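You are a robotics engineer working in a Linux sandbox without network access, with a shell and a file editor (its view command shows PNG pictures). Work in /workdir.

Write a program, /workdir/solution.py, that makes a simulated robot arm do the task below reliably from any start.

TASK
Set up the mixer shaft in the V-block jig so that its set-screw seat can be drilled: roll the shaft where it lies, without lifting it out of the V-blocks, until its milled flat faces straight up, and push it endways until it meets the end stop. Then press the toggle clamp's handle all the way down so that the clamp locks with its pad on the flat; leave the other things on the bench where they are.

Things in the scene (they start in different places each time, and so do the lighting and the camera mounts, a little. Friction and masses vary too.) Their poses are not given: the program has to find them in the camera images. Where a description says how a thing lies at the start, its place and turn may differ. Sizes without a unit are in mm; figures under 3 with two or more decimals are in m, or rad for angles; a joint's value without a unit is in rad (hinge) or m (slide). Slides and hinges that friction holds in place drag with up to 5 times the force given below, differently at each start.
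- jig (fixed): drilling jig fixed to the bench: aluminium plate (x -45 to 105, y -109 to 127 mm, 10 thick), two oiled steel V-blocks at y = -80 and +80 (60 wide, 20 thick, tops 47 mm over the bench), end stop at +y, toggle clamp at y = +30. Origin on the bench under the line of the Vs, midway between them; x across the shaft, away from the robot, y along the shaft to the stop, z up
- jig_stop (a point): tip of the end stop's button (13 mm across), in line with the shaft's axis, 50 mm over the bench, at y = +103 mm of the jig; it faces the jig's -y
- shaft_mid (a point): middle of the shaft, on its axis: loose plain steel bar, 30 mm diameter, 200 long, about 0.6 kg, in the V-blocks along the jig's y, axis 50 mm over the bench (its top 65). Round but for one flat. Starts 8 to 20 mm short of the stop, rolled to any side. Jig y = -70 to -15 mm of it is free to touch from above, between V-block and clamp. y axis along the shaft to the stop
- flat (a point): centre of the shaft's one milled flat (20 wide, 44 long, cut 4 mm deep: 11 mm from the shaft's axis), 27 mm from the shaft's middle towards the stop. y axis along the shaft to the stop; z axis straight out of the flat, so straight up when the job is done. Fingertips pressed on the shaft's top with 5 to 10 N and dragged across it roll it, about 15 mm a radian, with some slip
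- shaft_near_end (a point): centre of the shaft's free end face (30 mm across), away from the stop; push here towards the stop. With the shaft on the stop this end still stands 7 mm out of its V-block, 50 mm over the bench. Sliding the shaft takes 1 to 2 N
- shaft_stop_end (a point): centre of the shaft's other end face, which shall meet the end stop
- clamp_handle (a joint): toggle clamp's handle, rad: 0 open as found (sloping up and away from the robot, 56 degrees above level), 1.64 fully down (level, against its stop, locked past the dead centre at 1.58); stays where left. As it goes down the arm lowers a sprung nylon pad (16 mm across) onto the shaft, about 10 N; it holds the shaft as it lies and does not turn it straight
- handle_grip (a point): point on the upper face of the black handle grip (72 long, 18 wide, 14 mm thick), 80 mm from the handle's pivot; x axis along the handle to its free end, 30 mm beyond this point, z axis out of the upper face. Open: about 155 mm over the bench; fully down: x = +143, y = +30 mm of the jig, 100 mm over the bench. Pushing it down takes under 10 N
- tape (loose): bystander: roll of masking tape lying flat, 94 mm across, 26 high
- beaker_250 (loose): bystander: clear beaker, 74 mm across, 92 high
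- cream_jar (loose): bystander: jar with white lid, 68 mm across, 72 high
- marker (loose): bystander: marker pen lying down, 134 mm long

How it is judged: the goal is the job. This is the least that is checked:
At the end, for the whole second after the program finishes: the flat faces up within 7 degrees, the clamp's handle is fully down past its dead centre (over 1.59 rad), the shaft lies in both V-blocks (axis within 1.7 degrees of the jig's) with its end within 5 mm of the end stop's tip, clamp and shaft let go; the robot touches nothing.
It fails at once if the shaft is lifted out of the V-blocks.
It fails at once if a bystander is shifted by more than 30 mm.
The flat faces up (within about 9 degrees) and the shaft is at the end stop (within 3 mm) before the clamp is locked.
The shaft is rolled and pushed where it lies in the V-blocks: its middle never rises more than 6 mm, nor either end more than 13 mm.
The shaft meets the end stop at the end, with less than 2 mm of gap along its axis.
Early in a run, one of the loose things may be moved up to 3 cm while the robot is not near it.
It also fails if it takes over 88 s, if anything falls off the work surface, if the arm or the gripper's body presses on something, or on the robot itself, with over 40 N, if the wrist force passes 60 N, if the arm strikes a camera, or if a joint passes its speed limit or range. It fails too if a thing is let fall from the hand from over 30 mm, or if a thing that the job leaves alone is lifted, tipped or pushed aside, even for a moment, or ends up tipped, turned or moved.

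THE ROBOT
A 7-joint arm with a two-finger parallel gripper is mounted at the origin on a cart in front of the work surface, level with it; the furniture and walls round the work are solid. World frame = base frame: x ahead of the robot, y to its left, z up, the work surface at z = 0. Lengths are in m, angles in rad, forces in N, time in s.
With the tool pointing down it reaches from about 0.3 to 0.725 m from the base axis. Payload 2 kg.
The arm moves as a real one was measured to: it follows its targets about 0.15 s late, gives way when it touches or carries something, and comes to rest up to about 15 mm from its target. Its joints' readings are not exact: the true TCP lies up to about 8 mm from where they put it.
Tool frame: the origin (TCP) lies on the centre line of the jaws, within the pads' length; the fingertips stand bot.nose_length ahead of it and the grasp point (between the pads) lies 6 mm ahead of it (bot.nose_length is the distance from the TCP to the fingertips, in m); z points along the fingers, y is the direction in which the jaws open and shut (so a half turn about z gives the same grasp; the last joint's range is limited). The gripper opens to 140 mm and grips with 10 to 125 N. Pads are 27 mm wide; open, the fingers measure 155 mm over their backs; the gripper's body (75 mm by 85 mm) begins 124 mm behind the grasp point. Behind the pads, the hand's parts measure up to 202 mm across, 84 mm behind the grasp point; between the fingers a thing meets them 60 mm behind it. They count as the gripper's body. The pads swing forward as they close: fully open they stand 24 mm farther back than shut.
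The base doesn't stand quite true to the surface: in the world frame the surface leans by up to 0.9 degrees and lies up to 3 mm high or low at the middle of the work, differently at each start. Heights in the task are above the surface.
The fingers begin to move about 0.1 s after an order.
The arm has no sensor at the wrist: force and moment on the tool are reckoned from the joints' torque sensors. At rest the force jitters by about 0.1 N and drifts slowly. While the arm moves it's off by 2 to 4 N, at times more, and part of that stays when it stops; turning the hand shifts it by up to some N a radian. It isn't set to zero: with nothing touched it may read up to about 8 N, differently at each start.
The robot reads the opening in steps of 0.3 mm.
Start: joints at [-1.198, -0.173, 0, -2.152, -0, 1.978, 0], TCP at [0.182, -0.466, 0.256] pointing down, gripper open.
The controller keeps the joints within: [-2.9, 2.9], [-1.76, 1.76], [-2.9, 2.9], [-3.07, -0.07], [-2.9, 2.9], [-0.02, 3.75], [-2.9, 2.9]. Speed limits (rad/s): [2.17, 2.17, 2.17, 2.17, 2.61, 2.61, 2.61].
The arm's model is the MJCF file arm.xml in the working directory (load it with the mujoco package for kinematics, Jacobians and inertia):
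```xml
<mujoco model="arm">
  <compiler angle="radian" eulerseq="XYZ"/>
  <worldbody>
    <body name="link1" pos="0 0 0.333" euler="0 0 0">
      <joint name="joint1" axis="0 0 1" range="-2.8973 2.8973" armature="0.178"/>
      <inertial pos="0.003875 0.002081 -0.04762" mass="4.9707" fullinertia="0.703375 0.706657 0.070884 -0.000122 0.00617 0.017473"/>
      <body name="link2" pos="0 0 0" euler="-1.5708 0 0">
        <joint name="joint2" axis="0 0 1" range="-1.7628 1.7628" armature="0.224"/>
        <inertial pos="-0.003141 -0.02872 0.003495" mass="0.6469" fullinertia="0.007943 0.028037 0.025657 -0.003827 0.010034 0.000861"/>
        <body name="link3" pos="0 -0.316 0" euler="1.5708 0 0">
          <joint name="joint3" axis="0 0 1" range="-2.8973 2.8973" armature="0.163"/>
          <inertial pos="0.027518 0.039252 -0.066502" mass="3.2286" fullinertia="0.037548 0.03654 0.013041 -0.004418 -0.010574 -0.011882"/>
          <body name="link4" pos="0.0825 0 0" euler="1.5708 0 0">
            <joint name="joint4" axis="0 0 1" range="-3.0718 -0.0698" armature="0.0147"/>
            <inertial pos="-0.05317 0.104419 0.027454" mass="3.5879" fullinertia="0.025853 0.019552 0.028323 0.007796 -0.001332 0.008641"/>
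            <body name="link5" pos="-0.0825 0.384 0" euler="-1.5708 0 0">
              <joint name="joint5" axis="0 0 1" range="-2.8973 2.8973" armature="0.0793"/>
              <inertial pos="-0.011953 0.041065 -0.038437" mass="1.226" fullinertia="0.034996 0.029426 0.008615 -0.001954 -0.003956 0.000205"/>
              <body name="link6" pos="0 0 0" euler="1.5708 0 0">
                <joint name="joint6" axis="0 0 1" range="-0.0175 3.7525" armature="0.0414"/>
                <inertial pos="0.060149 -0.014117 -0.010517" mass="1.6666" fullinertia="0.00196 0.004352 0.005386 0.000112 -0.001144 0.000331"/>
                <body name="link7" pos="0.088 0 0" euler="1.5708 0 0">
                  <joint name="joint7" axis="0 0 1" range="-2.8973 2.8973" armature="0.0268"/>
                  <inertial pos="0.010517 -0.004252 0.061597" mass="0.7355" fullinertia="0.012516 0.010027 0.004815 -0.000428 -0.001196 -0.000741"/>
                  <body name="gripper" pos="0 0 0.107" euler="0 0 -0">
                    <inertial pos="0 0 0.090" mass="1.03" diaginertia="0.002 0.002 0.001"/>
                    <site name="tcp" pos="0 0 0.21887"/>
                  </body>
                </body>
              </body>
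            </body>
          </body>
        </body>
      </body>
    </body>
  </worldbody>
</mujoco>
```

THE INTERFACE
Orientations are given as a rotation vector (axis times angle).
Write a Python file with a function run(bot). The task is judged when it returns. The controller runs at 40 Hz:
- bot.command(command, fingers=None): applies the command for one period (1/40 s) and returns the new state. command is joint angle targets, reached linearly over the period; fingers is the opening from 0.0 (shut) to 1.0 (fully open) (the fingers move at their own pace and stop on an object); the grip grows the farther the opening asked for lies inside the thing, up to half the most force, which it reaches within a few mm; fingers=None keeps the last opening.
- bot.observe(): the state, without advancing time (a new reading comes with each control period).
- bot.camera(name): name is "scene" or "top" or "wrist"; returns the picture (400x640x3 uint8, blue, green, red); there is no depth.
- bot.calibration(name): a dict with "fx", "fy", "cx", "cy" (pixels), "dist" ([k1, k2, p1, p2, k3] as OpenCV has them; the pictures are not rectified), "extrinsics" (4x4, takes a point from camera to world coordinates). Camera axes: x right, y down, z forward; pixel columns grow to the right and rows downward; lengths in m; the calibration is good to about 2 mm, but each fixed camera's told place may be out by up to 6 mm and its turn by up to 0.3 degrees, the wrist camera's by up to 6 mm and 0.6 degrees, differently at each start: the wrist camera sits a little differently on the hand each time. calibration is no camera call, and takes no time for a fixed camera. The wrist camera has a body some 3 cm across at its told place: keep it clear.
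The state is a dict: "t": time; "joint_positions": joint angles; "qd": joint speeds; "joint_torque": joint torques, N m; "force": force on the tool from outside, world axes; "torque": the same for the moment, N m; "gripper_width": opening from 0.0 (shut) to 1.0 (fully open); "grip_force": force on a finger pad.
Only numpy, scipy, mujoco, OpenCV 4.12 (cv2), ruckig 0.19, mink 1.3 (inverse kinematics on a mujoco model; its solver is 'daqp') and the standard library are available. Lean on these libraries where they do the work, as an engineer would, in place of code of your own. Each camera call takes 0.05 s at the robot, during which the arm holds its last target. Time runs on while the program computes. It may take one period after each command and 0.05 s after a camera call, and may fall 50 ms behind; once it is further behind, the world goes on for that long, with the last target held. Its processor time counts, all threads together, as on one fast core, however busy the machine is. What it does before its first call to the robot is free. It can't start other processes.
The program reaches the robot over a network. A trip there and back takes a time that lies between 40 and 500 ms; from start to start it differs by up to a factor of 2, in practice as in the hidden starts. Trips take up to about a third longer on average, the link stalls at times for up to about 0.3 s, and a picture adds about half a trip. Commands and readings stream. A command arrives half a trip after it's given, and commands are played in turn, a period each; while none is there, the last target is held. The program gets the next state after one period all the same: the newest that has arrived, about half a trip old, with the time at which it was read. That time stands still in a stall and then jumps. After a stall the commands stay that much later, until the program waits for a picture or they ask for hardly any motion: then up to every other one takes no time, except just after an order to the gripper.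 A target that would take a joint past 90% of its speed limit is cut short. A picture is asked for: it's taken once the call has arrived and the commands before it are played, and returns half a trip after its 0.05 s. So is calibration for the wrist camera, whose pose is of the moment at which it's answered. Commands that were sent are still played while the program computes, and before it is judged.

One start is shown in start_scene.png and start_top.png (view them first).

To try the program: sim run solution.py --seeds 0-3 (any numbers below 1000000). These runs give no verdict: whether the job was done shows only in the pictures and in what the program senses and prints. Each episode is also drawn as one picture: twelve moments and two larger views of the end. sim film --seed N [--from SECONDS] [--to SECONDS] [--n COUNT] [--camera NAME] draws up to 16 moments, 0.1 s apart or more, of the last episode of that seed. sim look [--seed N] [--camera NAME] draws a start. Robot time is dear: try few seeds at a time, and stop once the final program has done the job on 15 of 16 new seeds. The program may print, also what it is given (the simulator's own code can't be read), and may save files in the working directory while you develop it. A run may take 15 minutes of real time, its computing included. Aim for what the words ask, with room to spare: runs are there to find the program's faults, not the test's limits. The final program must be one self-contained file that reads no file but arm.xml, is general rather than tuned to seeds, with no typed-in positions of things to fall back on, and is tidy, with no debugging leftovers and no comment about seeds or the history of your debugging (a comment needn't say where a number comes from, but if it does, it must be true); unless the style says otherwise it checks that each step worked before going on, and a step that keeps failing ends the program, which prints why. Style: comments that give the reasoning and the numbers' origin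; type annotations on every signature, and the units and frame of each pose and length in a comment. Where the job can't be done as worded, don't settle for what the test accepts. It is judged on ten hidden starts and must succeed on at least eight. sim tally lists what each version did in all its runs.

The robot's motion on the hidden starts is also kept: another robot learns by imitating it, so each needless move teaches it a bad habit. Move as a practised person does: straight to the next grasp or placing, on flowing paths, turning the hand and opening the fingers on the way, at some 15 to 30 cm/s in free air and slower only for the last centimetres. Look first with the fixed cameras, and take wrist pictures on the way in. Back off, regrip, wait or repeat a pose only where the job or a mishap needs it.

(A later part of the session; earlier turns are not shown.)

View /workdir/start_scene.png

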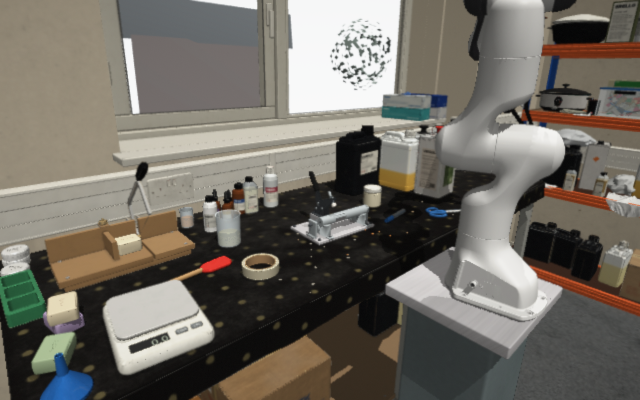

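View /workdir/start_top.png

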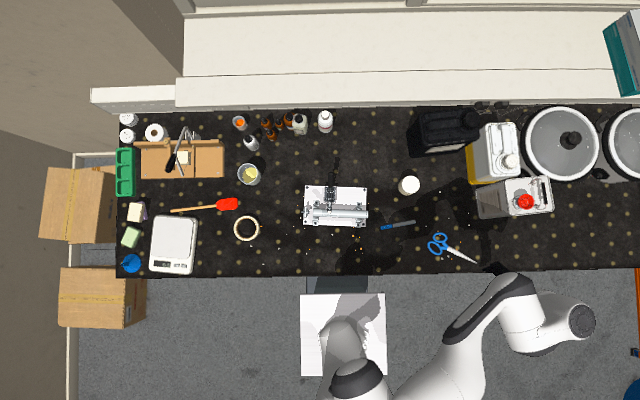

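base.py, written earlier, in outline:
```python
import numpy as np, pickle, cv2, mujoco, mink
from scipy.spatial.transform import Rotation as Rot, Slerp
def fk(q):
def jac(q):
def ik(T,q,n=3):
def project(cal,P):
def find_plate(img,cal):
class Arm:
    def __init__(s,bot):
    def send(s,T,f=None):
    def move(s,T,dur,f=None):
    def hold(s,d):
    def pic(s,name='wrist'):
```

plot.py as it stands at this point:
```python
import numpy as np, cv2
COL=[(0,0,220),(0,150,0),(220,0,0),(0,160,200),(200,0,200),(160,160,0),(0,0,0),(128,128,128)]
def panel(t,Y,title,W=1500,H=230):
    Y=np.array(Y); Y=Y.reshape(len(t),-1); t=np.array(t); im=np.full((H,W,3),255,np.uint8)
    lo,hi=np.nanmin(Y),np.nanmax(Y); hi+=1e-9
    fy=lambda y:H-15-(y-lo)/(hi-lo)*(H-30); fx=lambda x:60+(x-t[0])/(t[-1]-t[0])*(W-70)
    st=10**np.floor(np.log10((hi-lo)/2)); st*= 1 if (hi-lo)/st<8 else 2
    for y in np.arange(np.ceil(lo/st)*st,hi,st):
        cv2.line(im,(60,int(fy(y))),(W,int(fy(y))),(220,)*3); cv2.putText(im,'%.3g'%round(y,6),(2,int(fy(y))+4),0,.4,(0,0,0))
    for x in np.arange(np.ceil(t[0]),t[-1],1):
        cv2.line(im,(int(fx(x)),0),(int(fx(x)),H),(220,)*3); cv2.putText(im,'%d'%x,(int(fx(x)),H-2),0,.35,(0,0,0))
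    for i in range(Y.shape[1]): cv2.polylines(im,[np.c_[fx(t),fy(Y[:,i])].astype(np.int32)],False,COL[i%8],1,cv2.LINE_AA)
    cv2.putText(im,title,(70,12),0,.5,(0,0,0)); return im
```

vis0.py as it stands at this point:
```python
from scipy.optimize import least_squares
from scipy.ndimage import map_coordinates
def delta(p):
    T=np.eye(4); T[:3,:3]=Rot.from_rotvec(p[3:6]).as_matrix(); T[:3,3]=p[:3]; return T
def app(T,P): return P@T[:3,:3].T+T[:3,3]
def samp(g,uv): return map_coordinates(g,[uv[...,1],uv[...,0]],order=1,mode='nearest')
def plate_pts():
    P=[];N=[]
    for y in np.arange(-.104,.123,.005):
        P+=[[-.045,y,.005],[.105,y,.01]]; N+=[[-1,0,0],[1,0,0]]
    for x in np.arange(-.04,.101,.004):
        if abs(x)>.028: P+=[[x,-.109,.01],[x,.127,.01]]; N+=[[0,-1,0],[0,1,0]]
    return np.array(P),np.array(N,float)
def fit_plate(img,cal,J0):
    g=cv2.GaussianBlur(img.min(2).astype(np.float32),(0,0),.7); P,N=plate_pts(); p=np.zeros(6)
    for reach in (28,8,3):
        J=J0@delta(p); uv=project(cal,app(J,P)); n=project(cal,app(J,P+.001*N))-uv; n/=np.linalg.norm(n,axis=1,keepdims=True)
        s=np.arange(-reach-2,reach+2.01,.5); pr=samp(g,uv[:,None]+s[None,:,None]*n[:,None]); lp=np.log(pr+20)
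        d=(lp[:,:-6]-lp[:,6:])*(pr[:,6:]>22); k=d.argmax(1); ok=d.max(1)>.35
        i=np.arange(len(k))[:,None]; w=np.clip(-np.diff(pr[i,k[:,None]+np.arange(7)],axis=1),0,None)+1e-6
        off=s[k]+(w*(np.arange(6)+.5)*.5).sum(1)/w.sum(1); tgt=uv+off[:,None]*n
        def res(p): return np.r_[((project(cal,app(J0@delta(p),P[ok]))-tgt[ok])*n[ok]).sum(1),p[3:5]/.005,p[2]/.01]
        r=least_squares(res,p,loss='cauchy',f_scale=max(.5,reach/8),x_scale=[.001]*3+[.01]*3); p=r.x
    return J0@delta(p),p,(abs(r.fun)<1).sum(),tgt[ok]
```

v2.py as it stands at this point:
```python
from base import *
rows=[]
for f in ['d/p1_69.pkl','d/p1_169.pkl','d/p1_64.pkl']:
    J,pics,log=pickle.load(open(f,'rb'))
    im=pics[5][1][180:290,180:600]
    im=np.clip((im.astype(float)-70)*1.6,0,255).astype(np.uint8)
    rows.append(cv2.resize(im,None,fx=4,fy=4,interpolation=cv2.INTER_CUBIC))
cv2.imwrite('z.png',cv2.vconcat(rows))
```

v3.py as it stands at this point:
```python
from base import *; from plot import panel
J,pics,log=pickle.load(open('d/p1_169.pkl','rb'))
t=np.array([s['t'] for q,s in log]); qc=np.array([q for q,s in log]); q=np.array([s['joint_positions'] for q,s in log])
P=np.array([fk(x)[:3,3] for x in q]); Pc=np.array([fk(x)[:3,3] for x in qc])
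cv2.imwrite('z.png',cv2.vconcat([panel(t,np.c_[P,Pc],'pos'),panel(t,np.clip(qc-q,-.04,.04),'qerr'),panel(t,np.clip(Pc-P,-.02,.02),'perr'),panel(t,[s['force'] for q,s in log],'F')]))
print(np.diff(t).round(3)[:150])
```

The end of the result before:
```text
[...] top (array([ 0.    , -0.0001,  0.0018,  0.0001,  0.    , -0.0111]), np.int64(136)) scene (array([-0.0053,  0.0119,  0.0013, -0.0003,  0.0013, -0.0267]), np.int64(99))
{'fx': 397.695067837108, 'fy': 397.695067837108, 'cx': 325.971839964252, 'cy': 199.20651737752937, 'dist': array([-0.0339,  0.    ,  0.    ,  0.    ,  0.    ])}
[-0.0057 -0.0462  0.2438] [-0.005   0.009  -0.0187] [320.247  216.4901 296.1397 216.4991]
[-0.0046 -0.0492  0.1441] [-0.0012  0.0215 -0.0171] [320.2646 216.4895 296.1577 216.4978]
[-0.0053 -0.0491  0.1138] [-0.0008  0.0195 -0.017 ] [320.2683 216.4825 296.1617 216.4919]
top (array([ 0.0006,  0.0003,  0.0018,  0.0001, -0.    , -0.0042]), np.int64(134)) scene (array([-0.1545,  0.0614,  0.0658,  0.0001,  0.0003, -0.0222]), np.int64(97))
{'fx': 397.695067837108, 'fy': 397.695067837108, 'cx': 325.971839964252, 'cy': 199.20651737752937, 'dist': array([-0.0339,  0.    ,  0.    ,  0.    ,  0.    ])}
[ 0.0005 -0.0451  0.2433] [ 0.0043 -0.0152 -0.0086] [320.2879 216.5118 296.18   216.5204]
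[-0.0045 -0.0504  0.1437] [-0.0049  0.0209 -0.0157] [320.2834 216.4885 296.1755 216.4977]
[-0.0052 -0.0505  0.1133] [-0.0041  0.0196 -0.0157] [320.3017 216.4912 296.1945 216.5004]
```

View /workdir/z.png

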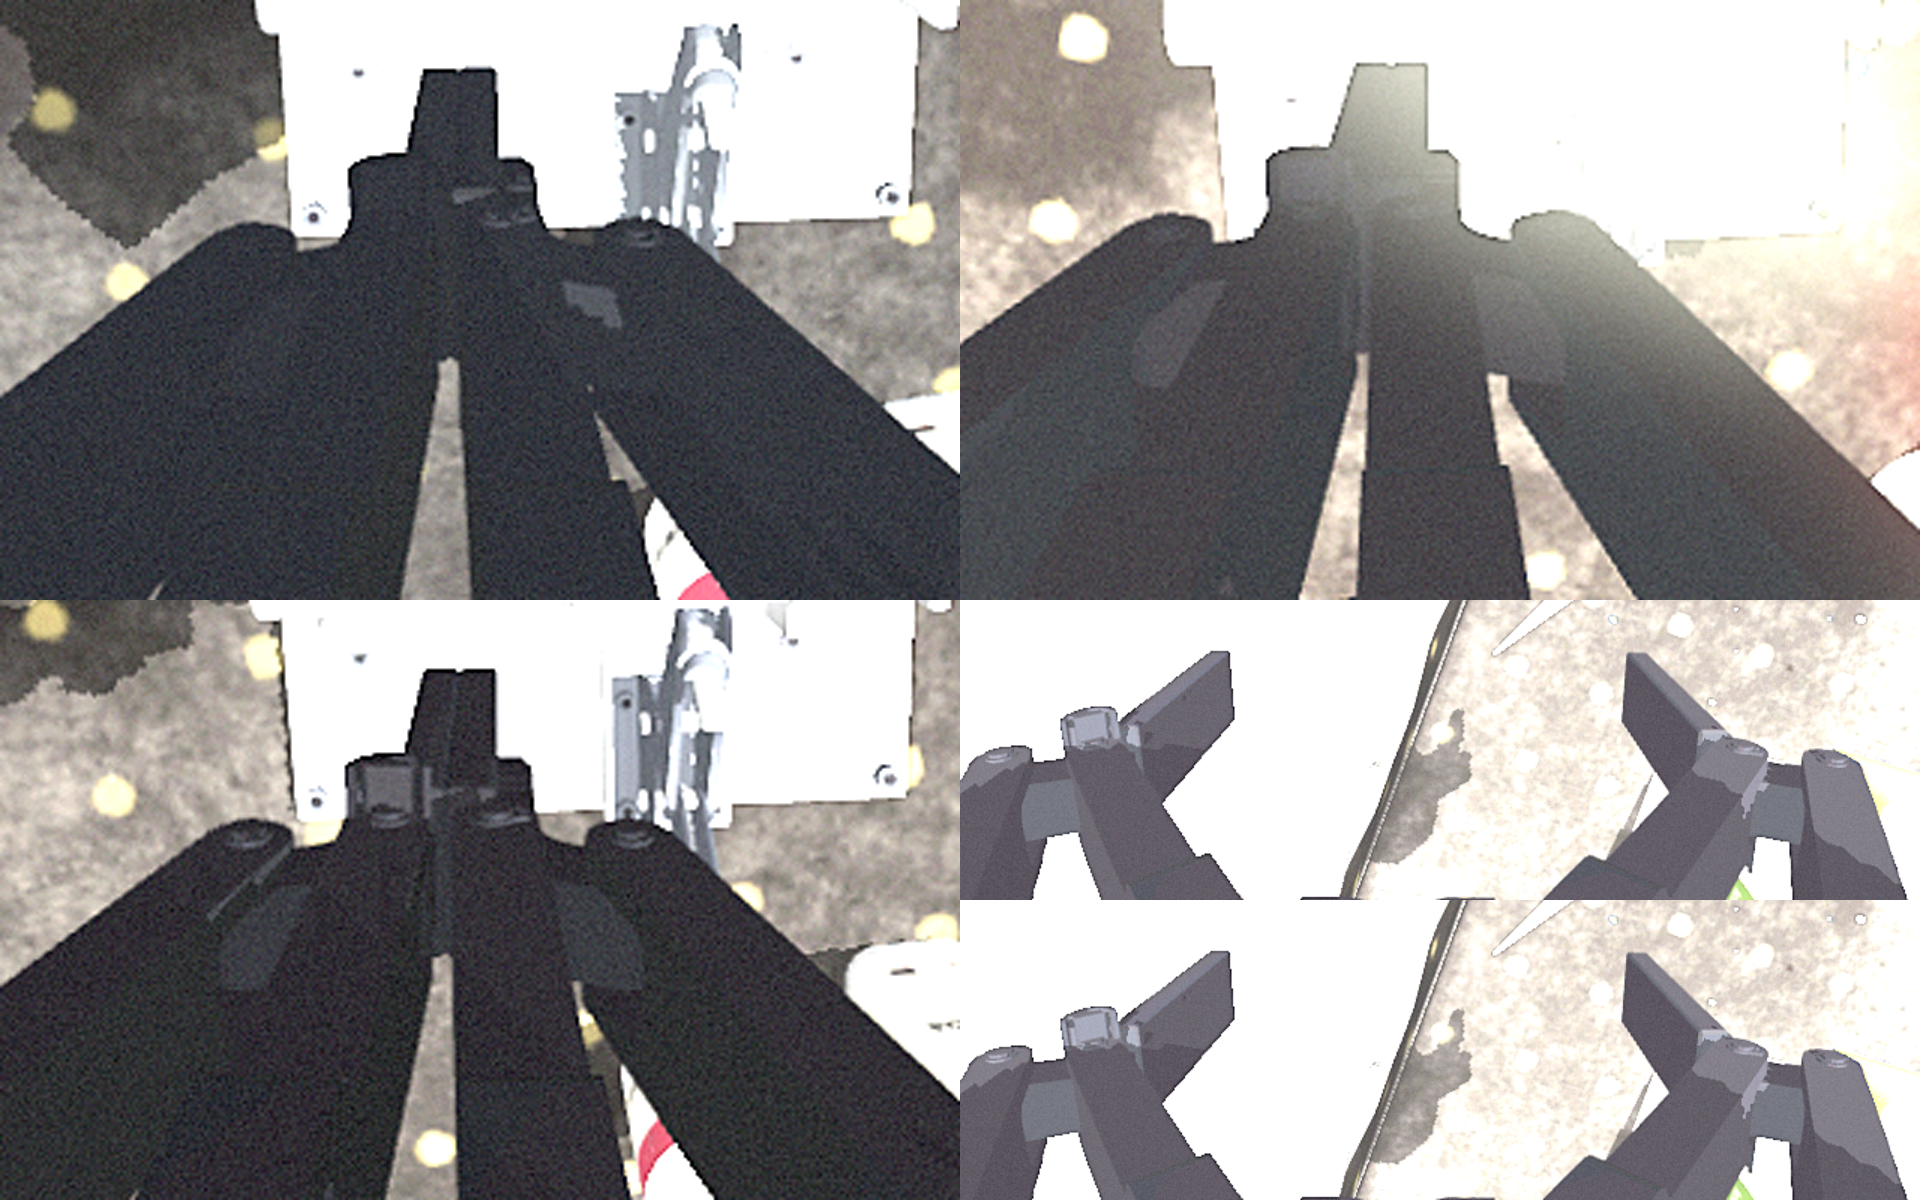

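```bash
cd /workdir; cat > v6.py <<'E'
from base import *
exec(open('vis0.py').read().replace('p[3:5]/.005,p[2]/.01','p[3:5]/.5,p[2]/.1'))
np.set_printoptions(precision=4,suppress=True,linewidth=150)
for f in ['d/p1_69.pkl','d/p1_169.pkl','d/p1_64.pkl']:
    J,pics,log=pickle.load(open(f,'rb')); r=[]
    for n,im,c,st,k in pics[3:6]:
        J1,p,ni,t=fit_plate(im,c,J); J2,_,ni,t=fit_plate(im,c,J1);  D=np.linalg.inv(J)@J2; print(D[:3,3],Rot.from_matrix(D[:3,:3]).as_rotvec(),ni, st['joint_positions'], (np.linalg.inv(J2)@c['extrinsics'])[:3,3], (np.linalg.inv(J)@c['extrinsics'])[:3,3])
E
python v6.py
```

```text
[ 0.0055 -0.0084  0.0053] [-0.0221 -0.0119  0.0245] 107 [ 0.0306 -0.0781  0.0177 -2.0804  0.      2.009   0.3286] [-0.077  -0.0353  0.4363] [-0.0759 -0.0359  0.4413]
[ 0.0035 -0.0037  0.0049] [-0.015  -0.0104  0.0299] 87 [ 0.0306  0.0365  0.0107 -2.2059 -0.      2.2207  0.3286] [-0.0744 -0.0378  0.3387] [-0.0733 -0.0386  0.3434]
[ 0.0029 -0.0021  0.005 ] [-0.015  -0.0096  0.0308] 83 [ 0.0306  0.0786  0.0107 -2.2399 -0.      2.2984  0.3286] [-0.0754 -0.039   0.3081] [-0.0743 -0.0389  0.3129]
[ 0.0077 -0.0216  0.0018] [-0.0206  0.0011  0.027 ] 98 [ 0.2781 -0.3876  0.017  -2.3914  0.0018  1.9947  0.0326] [-0.0854 -0.0186  0.4405] [-0.0768 -0.0334  0.4427]
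[ 0.007  -0.0166  0.0021] [-0.0207  0.0042  0.0316] 87 [ 0.2781 -0.2547  0.0091 -2.5357  0.0019  2.2595  0.0236] [-0.0824 -0.0251  0.341 ] [-0.0733 -0.0373  0.3439]
[ 0.0068 -0.0152  0.002 ] [-0.0171  0.0012  0.0333] 83 [ 0.2781 -0.2033  0.0091 -2.5736  0.0019  2.3508  0.0234] [-0.0823 -0.0247  0.311 ] [-0.0744 -0.0373  0.3135]
[ 0.0056 -0.0067 -0.0006] [-0.006  -0.0135  0.0271] 110 [ 0.0192 -0.0095  0.0179 -2.0022  0.      2.0084  0.2901] [-0.0759 -0.0286  0.442 ] [-0.0755 -0.0348  0.4405]
[ 0.0041 -0.0034 -0.0009] [ 0.0021 -0.0097  0.0327] 86 [ 0.0192  0.102   0.0108 -2.1214  0.      2.2019  0.2901] [-0.0751 -0.0312  0.3451] [-0.0733 -0.0378  0.3433]
[ 0.0037 -0.0024 -0.0005] [ 0.0016 -0.0085  0.0341] 83 [ 0.0192  0.1419  0.0109 -2.1552 -0.      2.277   0.2901] [-0.0764 -0.0326  0.3141] [-0.0742 -0.0381  0.3129]
```

```bash
cd /workdir; cat > p2.py <<'E'
def run(bot):
    a=Arm(bot); J,s=find_plate(*a.pic('top')); J0=J
    im,c=a.pic(); X=np.linalg.inv(fk(a.pics[-1][3]['joint_positions']))@c['extrinsics']
    def pic():
        im=bot.camera('wrist'); st=bot.observe(); cc=dict(c,extrinsics=fk(st['joint_positions'])@X); a.pics.append(('wrist',im,cc,st,len(a.log))); return im,cc
    a.move(tool(J,[.005,-.05,.12]),3,0.); a.hold(.4)
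    J,p,n,_=fit_plate(*pic(),J); print(p,n)
    def tip():
        return app(np.linalg.inv(J)@fk(a.st['joint_positions']),np.array([0,0,.025]))
    x=-.008
    for k in range(6):
        a.move(tool(J,[x,-.045,.076]),.8); a.hold(.3); pic()
        a.move(tool(J,[x,-.045,.055]),1.); a.hold(.4); pic(); print('down',tip(),a.st['force'])
        for xx in (.004,.011,.018):
            a.move(tool(J,[xx,-.045,.055]),.6); a.hold(.3); pic(); print(xx,tip(),a.st['force'])
        a.move(tool(J,[.012,-.045,.076]),.6)
    pickle.dump((J,a.pics,a.log),open('d/p2_%d.pkl'%(J0[1,3]*1000),'wb'))
E
cat base.py vis0.py p2.py > probe.py; sim run probe.py --seeds 0-1; ls d
```

```text
seed 0: ran (52.84 s, 0.26 s of it while the program computed)
  peaks (forces smoothed over 0.04 s; joint_speed as a share of its limit): {'wrist_N': 14.28, 'joint_speed': 0.41}
  printed:
    [ 0.00345609 -0.00422471  0.00419513 -0.00050037 -0.00391873  0.03160577] 87
    down [-0.0143431  -0.04610882  0.06678095] [-7.23345033  0.71082836  6.3661668 ]
    0.004 [-0.01038743 -0.04619152  0.06671022] [-10.1586924    1.84571369   6.41307517]
    0.011 [-0.0011595  -0.04578986  0.06648449] [-10.82612207   1.69607093   7.14939007]
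    0.018 [ 0.00678918 -0.04524509  0.06638104] [-10.94657341   1.52718021   7.98705719]
    down [-0.01108052 -0.04617035  0.06662235] [-7.52817785  0.40823918  8.95460194]
    0.004 [-0.01018854 -0.04608496  0.06670278] [-10.19679078   0.86079108   7.91762731]
    0.011 [-0.00097001 -0.04536056  0.06650435] [-10.6758178    1.46401139   8.11149133]
    0.018 [ 0.00668977 -0.04466384  0.06642164] [-11.89384618   1.21952636   7.58449332]
    down [-0.01038078 -0.04664469  0.06657967] [-5.789161    1.96531898  7.28096107]
    0.004 [-0.00907237 -0.04634378  0.06664522] [-9.57677613  2.09499338  7.20613031]
    0.011 [-0.00081444 -0.04517431  0.0665168 ] [-12.23693682   2.21745866   8.50814043]
    0.018 [ 0.00252748 -0.04478657  0.06648938] [-12.19901504   1.58688498   8.14181072]
    down [-0.00985451 -0.04663787  0.06656453] [-5.39056033  1.02034241  8.12310513]
    0.004 [-0.00857066 -0.04629895  0.06665219] [-9.49268768  0.87390609  8.21052123]
    0.011 [-0.00046759 -0.04537665  0.06651647] [-11.31051803   1.58156296   7.11531134]
    0.018 [ 0.00738845 -0.04560806  0.06643844] [-11.63312296   0.51809316   8.36454881]
    down [-0.00964059 -0.04665462  0.06656786] [-4.30918778 -0.48882583  7.43583687]
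    0.004 [-0.00852533 -0.04650135  0.0666382 ] [-9.16890425 -0.80351349  7.47868999]
    0.011 [-0.00032313 -0.04674864  0.06648718] [-10.50027609  -0.78764225   7.82820286]
    0.018 [ 0.00744899 -0.04701019  0.06641556] [-11.50493024  -1.13514109   9.01586313]
    down [-0.00957878 -0.0467124   0.06657174] [-5.86871006  1.13808434  6.80426794]
    0.004 [-0.00836071 -0.04658359  0.0666316 ] [-11.29328389   0.22062398   7.63882662]
    0.011 [-0.00051734 -0.04682587  0.06649335] [-11.90881562   1.03987955   8.29206272]
    0.018 [ 0.00761493 -0.04710066  0.06643275] [-1.23742501e+01  1.10539146e-02  8.99935054e+00]
seed 1: ran (51.08 s, 0.25 s of it while the program computed)
  peaks (forces smoothed over 0.04 s; joint_speed as a share of its limit): {'wrist_N': 16.82, 'joint_speed': 0.53}
  printed:
    [ 0.00690839 -0.01728113  0.00113919 -0.00101184  0.00959953  0.03463074] 83
    down [-0.01377851 -0.04207999  0.06769329] [-3.03316484  3.29369725 13.09192531]
    0.004 [-0.00967204 -0.04229815  0.06764777] [-6.42299014  2.84802521 14.16548618]
    0.011 [-0.00158489 -0.04273446  0.06748558] [-6.18512235  2.3736445  14.01706264]
    0.018 [ 0.00597615 -0.04313651  0.06736647] [-5.06534181  1.78276135 13.51265843]
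    down [-0.01051514 -0.04224402  0.06754537] [-0.27392865  5.11578203 14.14208374]
    0.004 [-0.0086016  -0.04234947  0.06762184] [-4.48921378  3.73399256 13.65452839]
    0.011 [-0.00071547 -0.04277987  0.06746997] [-5.45879987  3.51355798 14.04678138]
    0.018 [ 0.0065459  -0.04316075  0.06736259] [-4.7610628   2.9315223  13.68461272]
    down [-0.00978543 -0.04228395  0.06753758] [ 0.09462894  3.11505384 13.05924818]
    0.004 [-0.00795272 -0.04239335  0.06760056] [-3.87186009  1.56737072 13.65411261]
    0.011 [-0.000305   -0.04278793  0.06747383] [-4.90920146  1.94543176 13.46384526]
    0.018 [ 0.00691938 -0.04318546  0.06739452] [-4.81928403  2.35712164 13.56568742]
    down [-0.00911733 -0.04233077  0.06751837] [ 1.41391326  3.80986246 12.19527366]
    0.004 [-0.0075243  -0.0423999   0.06757585] [-3.64015364  2.0667008  13.68443826]
    0.011 [ 0.0003643  -0.04282878  0.06747662] [-6.11261635  2.58784481 14.69570544]
    0.018 [ 0.00761127 -0.04321346  0.06741301] [-6.43916166  2.29114288 14.4475548 ]
    down [-0.00851291 -0.0423543   0.06749494] [ 0.35654243  3.65361141 12.79908696]
    0.004 [-0.00692485 -0.0424514   0.06755445] [-4.8365043   2.51083682 15.11436686]
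    0.011 [-0.00095884 -0.04276941  0.0674951 ] [-6.13136617  2.59616047 13.66274799]
    0.018 [ 0.00804472 -0.04324297  0.06742756] [-5.43647936  2.44335638 14.96713721]
    down [-0.00790393 -0.04238411  0.06749351] [ 0.92788071  5.25147542 10.5034689 ]
    0.004 [-0.00636407 -0.0424666   0.06755077] [-5.60233714  3.3100153  12.92795199]
    0.011 [ 0.00140328 -0.04289135  0.06746649] [-6.66647005  2.28647555 13.62866208]
    0.018 [ 0.00851401 -0.04326461  0.06743718] [-6.45633749  2.55127861 13.8106354 ]
seed 0 drawn, picture: /workdir/pics/film_6_0.png
seed 1 drawn, picture: /workdir/pics/film_6_1.png
2 run
p1_169.pkl
p1_64.pkl
p1_69.pkl
p2_169.pkl
p2_69.pkl
```

```bash
cd /workdir; cat > v7.py <<'E'
from base import *
import sys
exec(open('vis0.py').read())
for nm in ('69','169'):
    J,pics,log=pickle.load(open(f'd/p2_{nm}.pkl','rb')); ims=[]
    for i,(n,im,c,st,k) in enumerate(pics[3:]):
        if i%5==1: continue
        u=project(c,app(J,np.array([0,.015,.05]))).astype(int)
        cr=im[u[1]-36:u[1]+36,u[0]-60:u[0]+65].astype(float); lo,hi=np.percentile(cr[18:52,10:],[1,99.5])
        cr=np.clip((cr-lo+15)/(hi-lo+25)*255,0,255).astype(np.uint8)
        ims.append(cv2.resize(cr,None,fx=3.5,fy=3.5,interpolation=cv2.INTER_CUBIC))
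    cv2.imwrite(f'z{nm}.png',cv2.vconcat([cv2.hconcat(ims[i:i+4]) for i in range(0,24,4)]))
E
python v7.py
```

View /workdir/z69.png

View /workdir/z169.png

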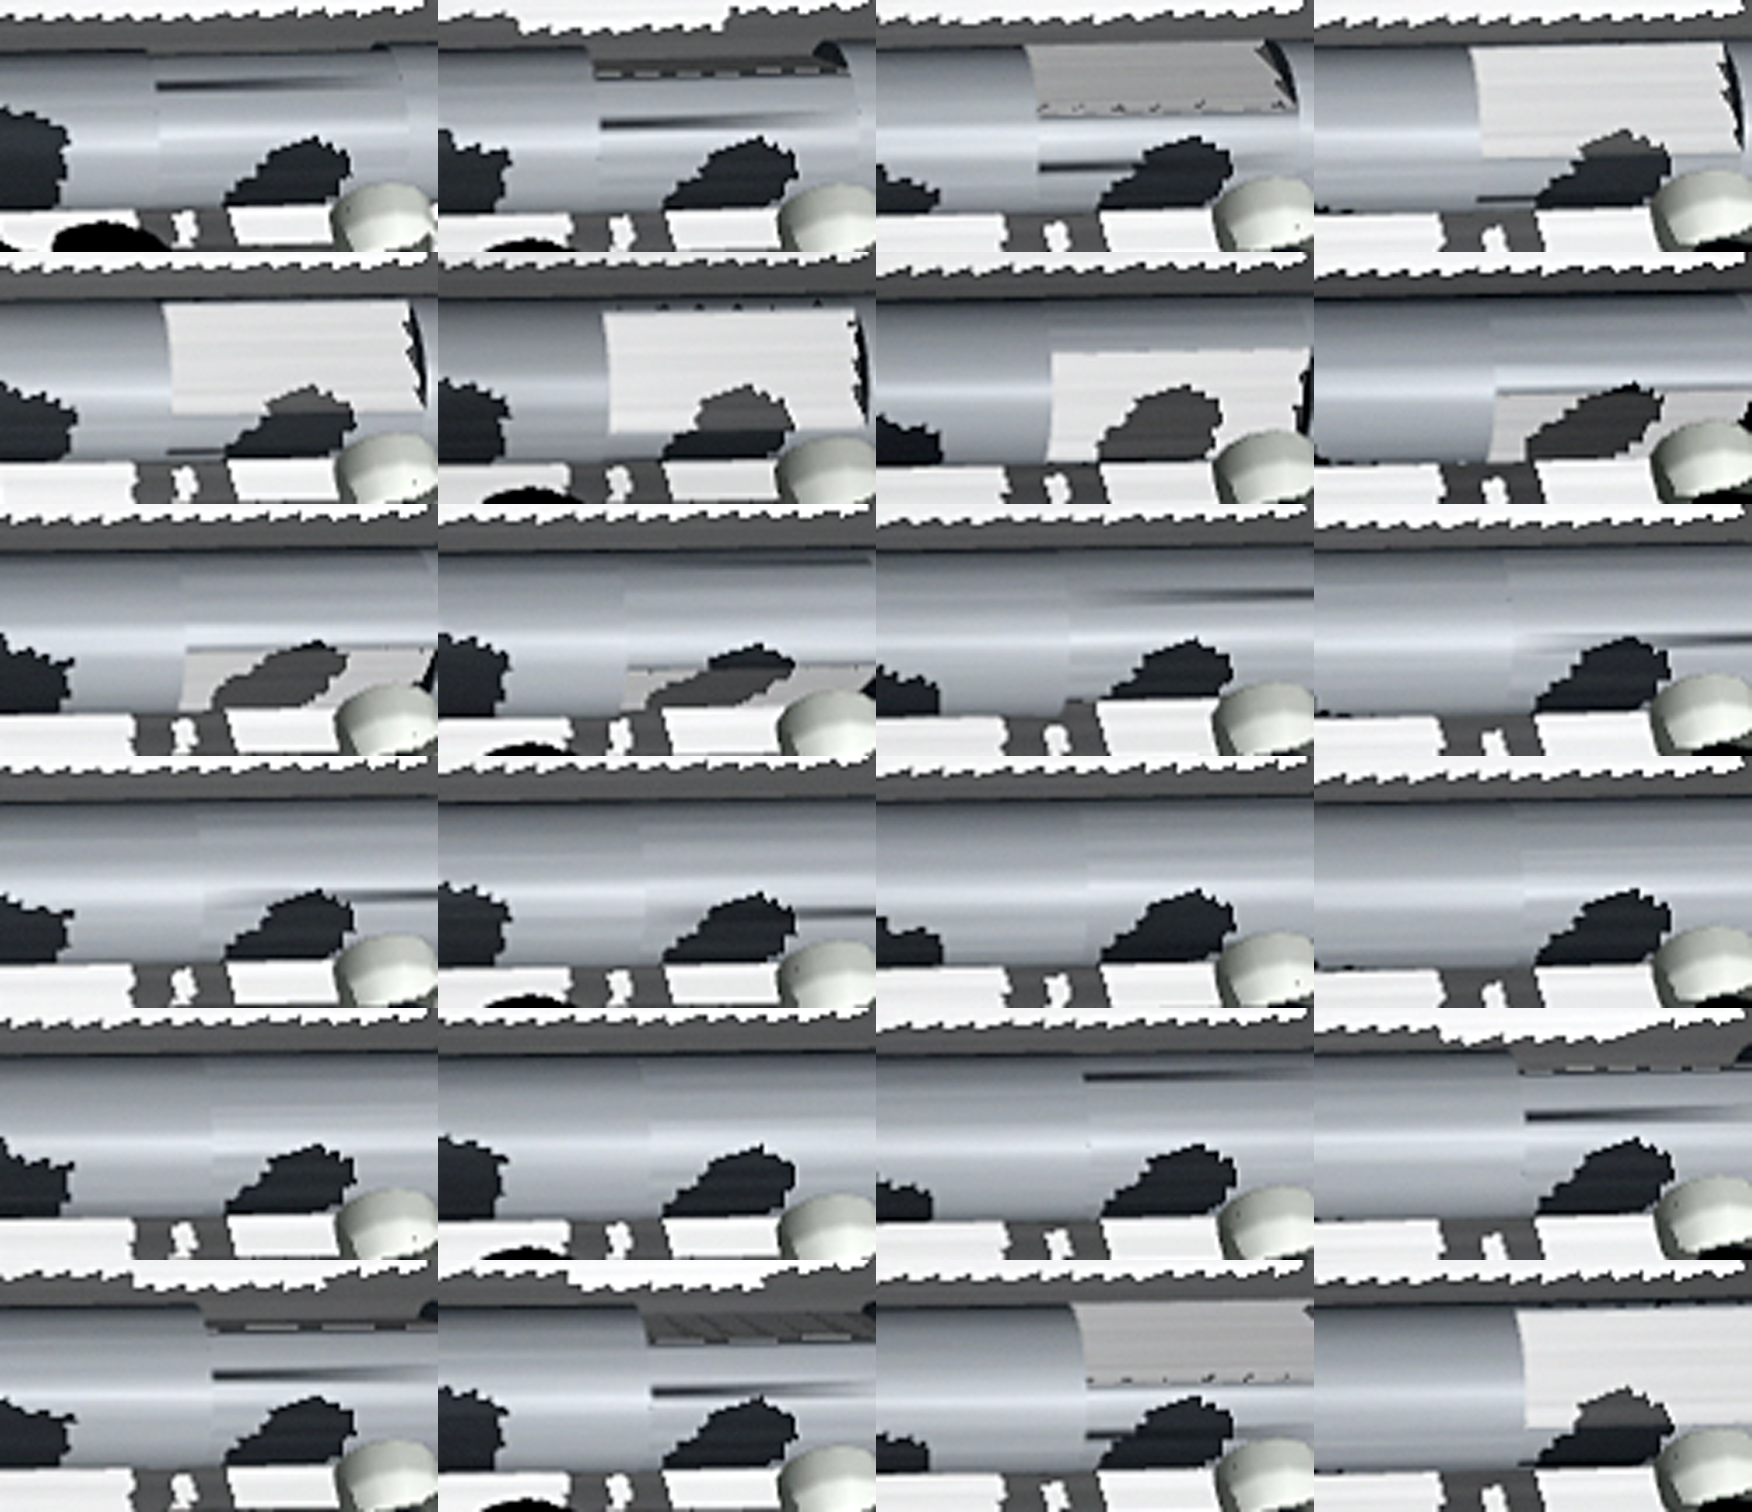

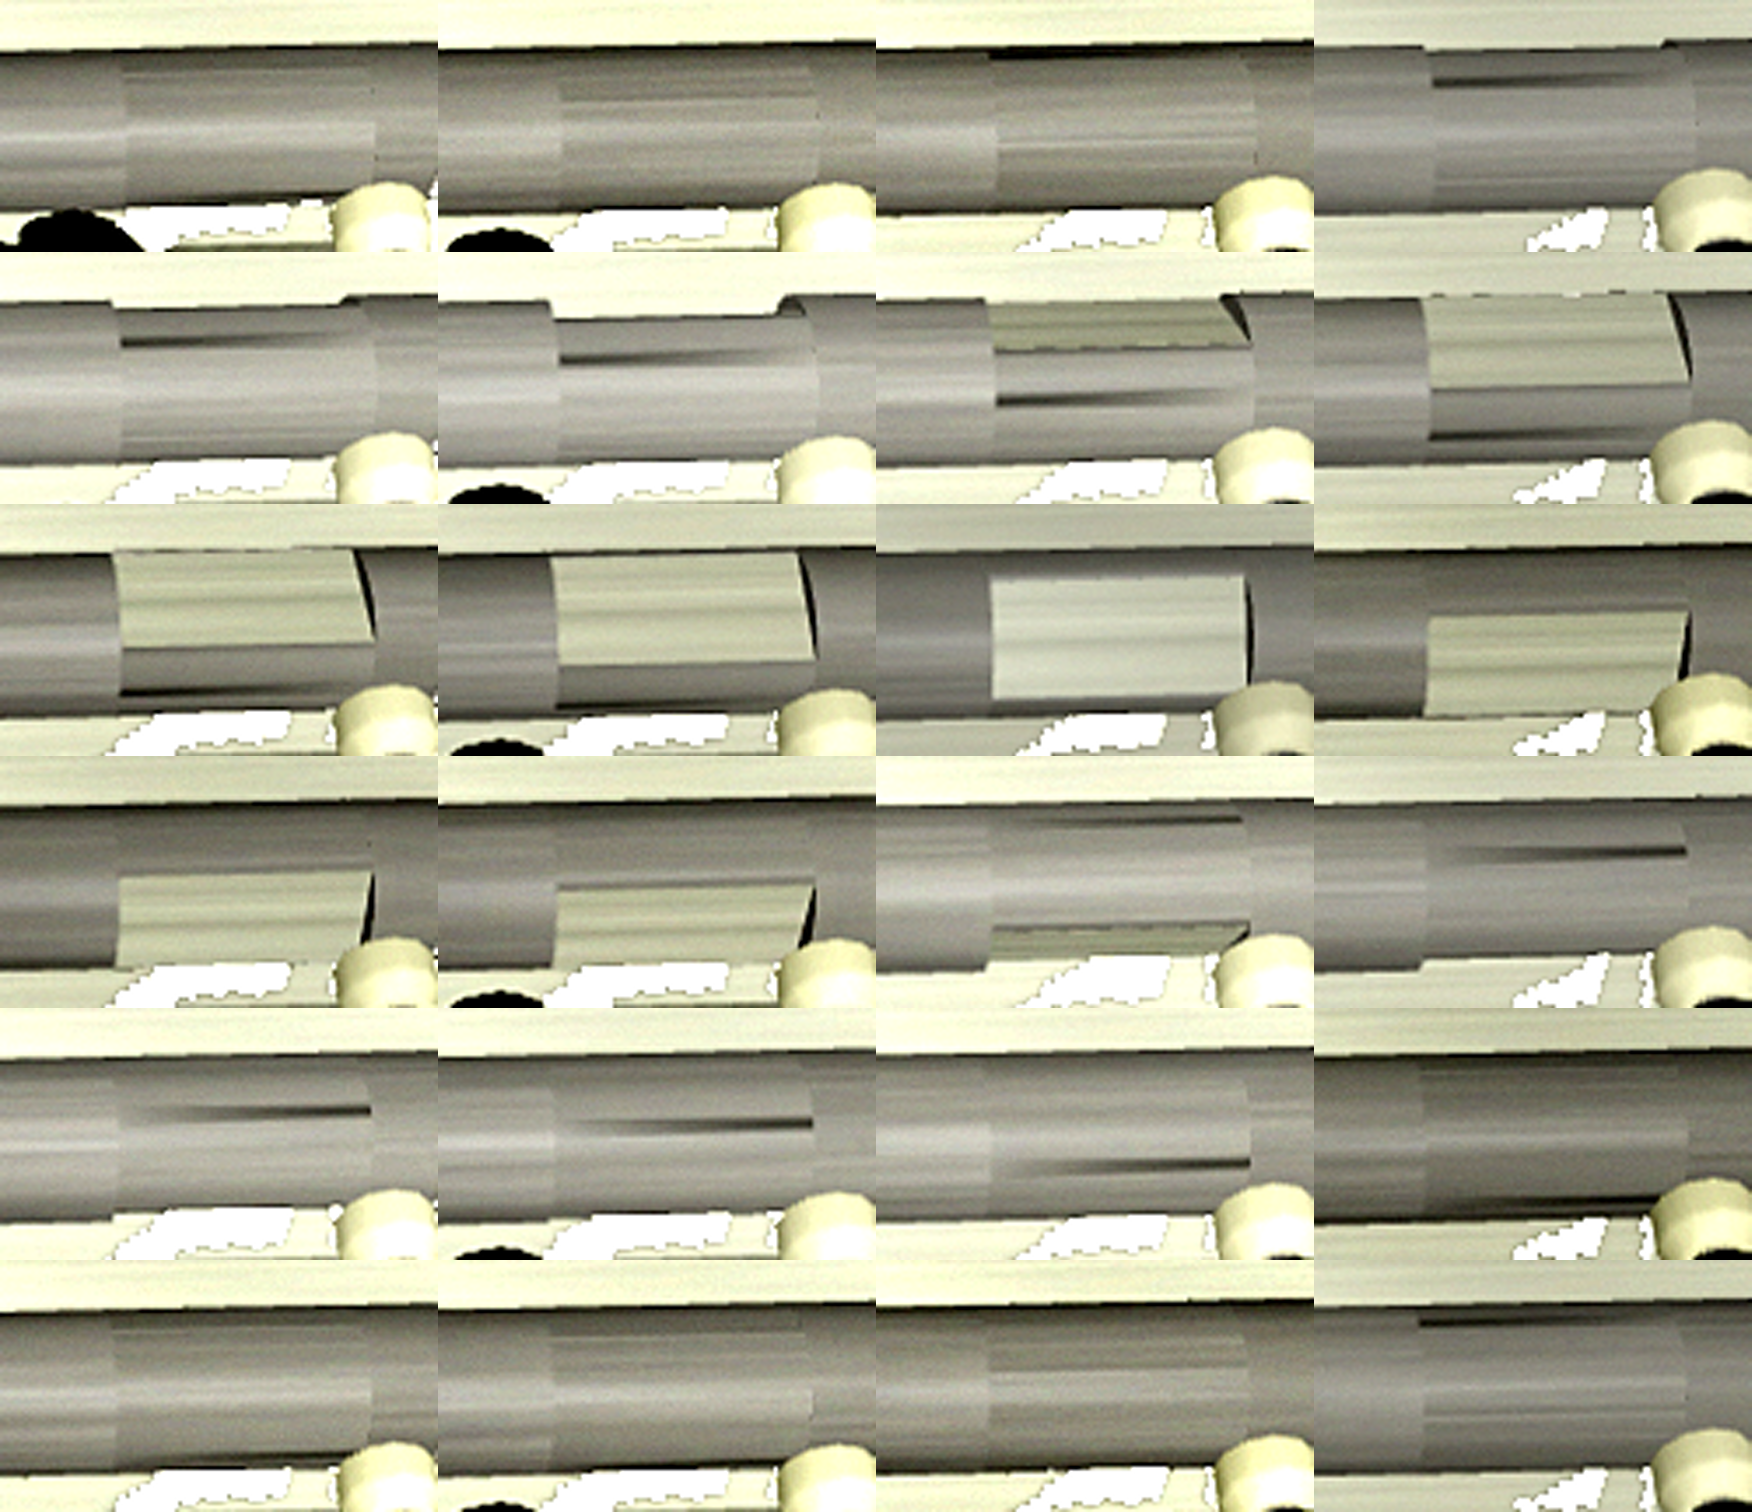

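```bash
cd /workdir; cat > v8.py <<'E'
from base import *; from plot import panel
exec(open('vis0.py').read())
J,pics,log=pickle.load(open('d/p2_169.pkl','rb')); log=log[130:560]
t=np.array([s['t'] for q,s in log]); qc=np.array([q for q,s in log]); q=np.array([s['joint_positions'] for q,s in log])
tp=lambda x: app(np.linalg.inv(J)@fk(x),np.array([0,0,.025]))*1000
P=np.array([tp(x) for x in q]); Pc=np.array([tp(x) for x in qc])
cv2.imwrite('z.png',cv2.vconcat([panel(t,np.c_[P[:,0],Pc[:,0]],'x'),panel(t,np.clip(np.c_[P[:,2],Pc[:,2]],0,80),'z'),panel(t,np.clip(qc-q,-.06,.06),'qerr'),panel(t,(q-q[-1]).clip(-.08,.08),'q'),panel(t,[s['force']@J[:3,:3] for q,s in log],'F')]))
E
python v8.py
cat > v9.py <<'E'
from base import *
exec(open('vis0.py').read())
rows=[]
for f in ['d/p1_69.pkl','d/p1_169.pkl','d/p1_64.pkl']:
    J,pics,log=pickle.load(open(f,'rb')); r=[]
    for n,im,c,st,k in pics[:2]:
        Jt=fit_plate(pics[0][1],pics[0][2],J)[0]
        if n=='scene':
            exec(open('vis0.py').read().replace('(28,8,3)','(4,3,2)')); Jt=fit_plate(im,c,Jt)[0]; exec(open('vis0.py').read())
        # rectify onto the clamp's plane y=30 (scene) or z=.175 (top)
        A,B=np.meshgrid(np.arange(-.05,.2,.0005),np.arange(.22,-.01,-.0005))
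        P=np.stack([A,0*A+.03,B],-1) if n=='scene' else np.stack([A,B-.1,0*A+.18],-1)
        uv=project(c,app(Jt,P)).astype(np.float32); o=cv2.remap(im,uv[...,0],uv[...,1],cv2.INTER_CUBIC); o=(255*(o/255.)**.5).astype(np.uint8)
        o[40::100]=(0,0,255); o[:,::100]=(0,0,255); r.append(o)
    rows.append(cv2.vconcat(r))
cv2.imwrite('z2.png',cv2.hconcat(rows))
E
python v9.py
```

View /workdir/z.png

View /workdir/z2.png

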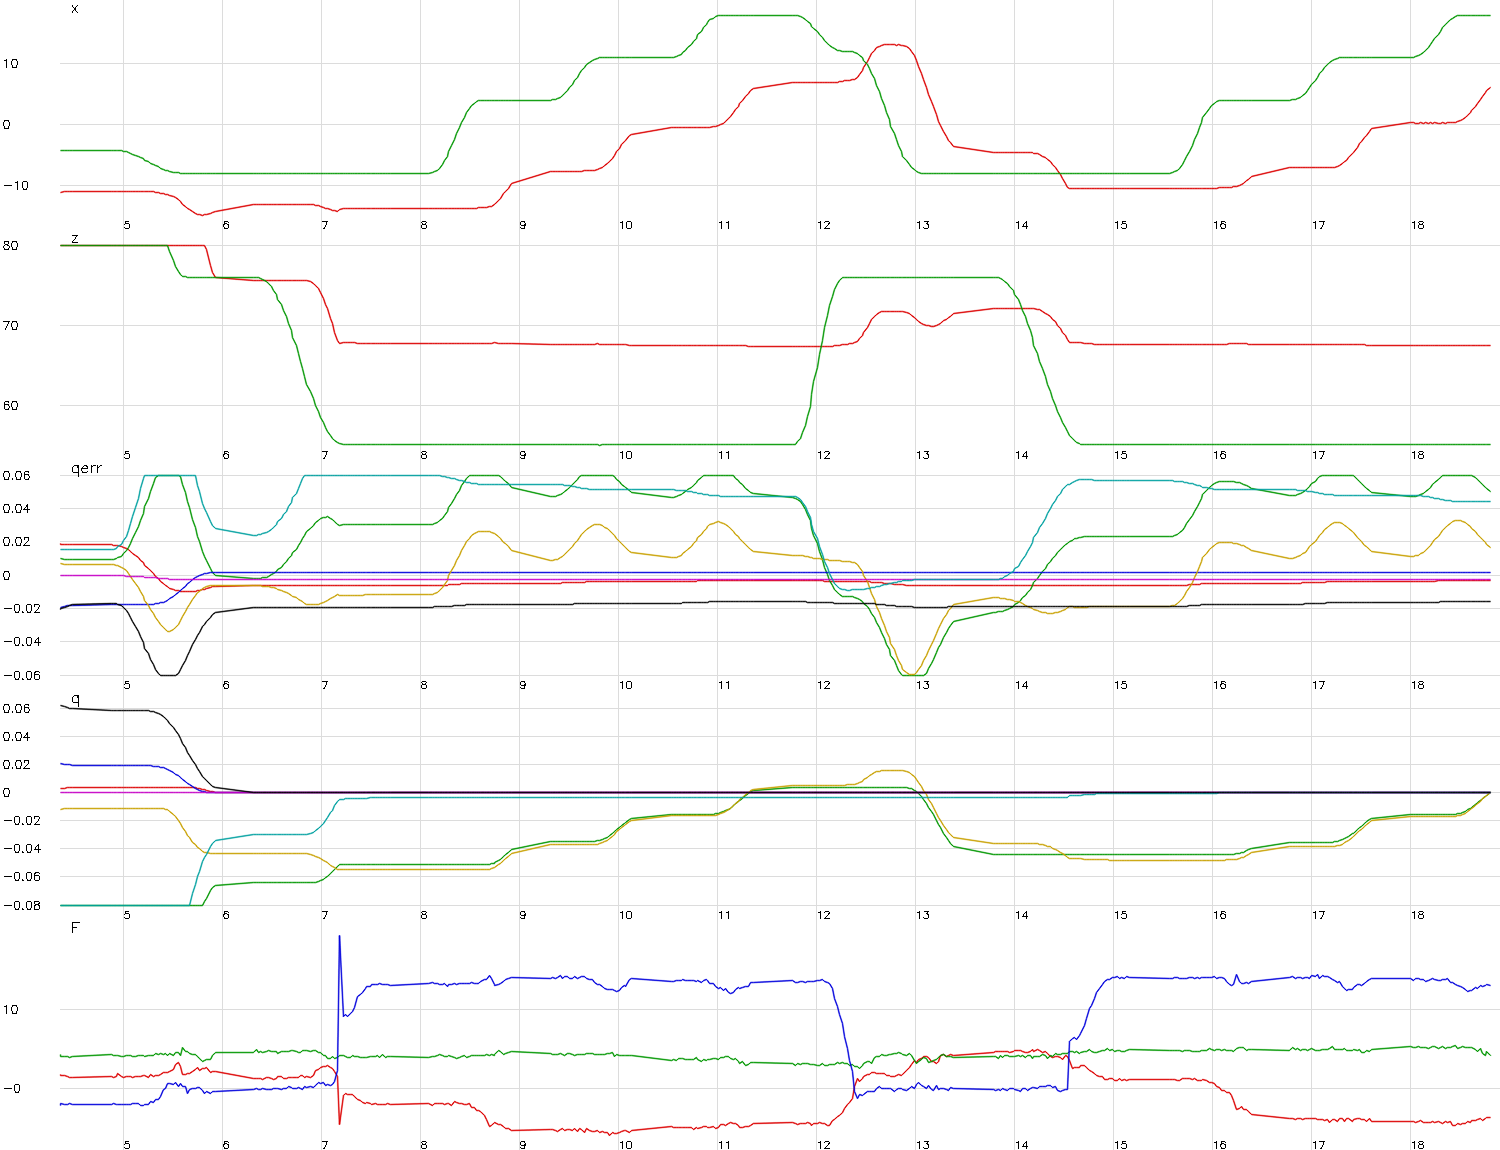

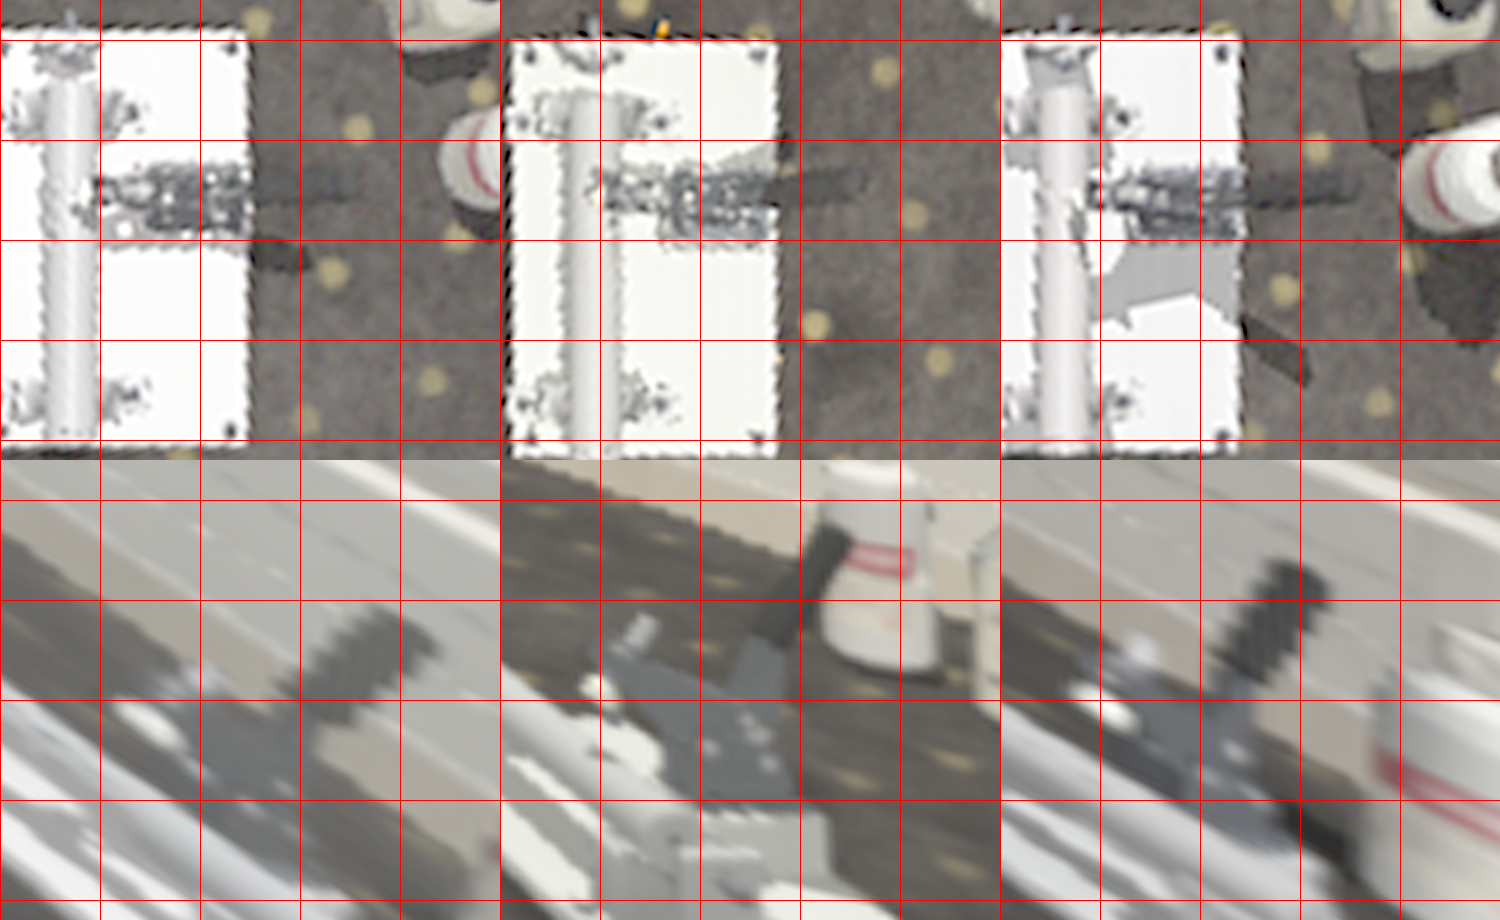

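```bash
cd /workdir; cat > id.py <<'E'
from base import *
from scipy.optimize import least_squares
from scipy.signal import savgol_filter as sg
np.set_printoptions(precision=3,suppress=True,linewidth=150)
for nm in ('169','69'):
    J,pics,log=pickle.load(open(f'd/p2_{nm}.pkl','rb'))
    t=np.array([s['t'] for q,s in log]); qc=np.array([q for q,s in log]); q=np.array([s['joint_positions'] for q,s in log]); qd=np.array([s['qd'] for q,s in log])
    tau=np.array([s['joint_torque'] for q,s in log]); F=np.array([s['force'] for q,s in log])
    tu,iu=np.unique(t,return_index=True); qdd=np.stack([np.interp(t,tu,np.gradient(sg(qd[iu,j],7,2),tu)) for j in range(7)],1)
    Js=np.array([jac(x) for x in q]); Ms=[]
    for x in q:
        data.qpos[:]=x; mujoco.mj_forward(model,data); M=np.zeros((7,7))
        for j in range(7): mujoco.mj_mulM(model,data,M[j],np.eye(7)[j])
        Ms.append(M)
    Ms=np.array(Ms)
    z=np.array([fk(x)[2,3]-.025-J[2,3] for x in q]); free=z>.0695
    # contact force relative to last free reading
    Fc=np.zeros_like(F); last=F[0]
    for i in range(len(F)):
        if free[i]: last=F[max(i-1,0)]
        else: Fc[i]=F[i]-last
    mov=abs(qd)>.02
    def res(p,show=0):
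        Kq=p[:7]; kx,kr,dx,dr,dl=p[7:12]; Dq=p[12:19]; f=p[19:26]; b=p[26:33]
        e=np.stack([np.interp(t-dl,t,qc[:,j]) for j in range(7)],1)-q
        Kx=np.r_[[kx]*3,[kr]*3]; Dx=np.r_[[dx]*3,[dr]*3]
        w=np.einsum('nij,nj->ni',Js,e)*Kx-np.einsum('nij,nj->ni',Js,qd)*Dx; w[:,:3]+=Fc
        r=Kq*e-Dq*qd+np.einsum('nij,ni->nj',Js,w)-f*np.sign(qd)-b-np.einsum('nij,nj->ni',Ms,qdd)
        if show: print('rms',np.sqrt((r**2*mov).sum(0)/(mov.sum(0)+1e-9)),mov.sum(0))
        return np.r_[r[mov],(p-p0)/(abs(p0)+.5)*.7]
    p0=np.r_[40,30,50,25,35,25,10,750,15,37,2,.25,4,6,5,5,3,2,1,[.5]*7,[0]*7]
    r=least_squares(res,p0,loss='soft_l1',f_scale=.2); p=r.x; res(p,1)
    print('Kq',p[:7],'kx kr dx dr delay',p[7:12],'\nDq',p[12:19],'f',p[19:26],'b',p[26:])
E
python id.py
```

```text
rms [0.677 0.415 0.399 0.608 0.    0.325 0.05 ] [106 414  80 522   0 105  98]
Kq [ 67.957  78.22   60.634 -24.071  35.     40.327   2.206] kx kr dx dr delay [317.371  -4.436  18.434  -0.898   0.237] 
Dq [12.721 12.452  5.212 -1.955  3.     7.73   0.566] f [ 0.936  1.371  0.197  0.464  0.5    0.171 -0.16 ] b [ 0.066 -0.791 -0.343  0.459 -0.     1.029 -0.158]
rms [0.572 0.604 0.124 0.57  0.    0.293 0.063] [136 356  45 501   0  99  74]
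Kq [ 25.06   91.15   47.02  -30.848  35.     50.771   4.838] kx kr dx dr delay [351.95  -18.703  30.534  -2.562   0.267] 
Dq [ 6.224 15.264  4.434 -3.491  3.     8.135  0.686] f [ 0.323  1.367  0.121  0.306  0.5    1.361 -0.185] b [-0.039 -0.932 -0.043  0.498 -0.     0.077  0.054]
```

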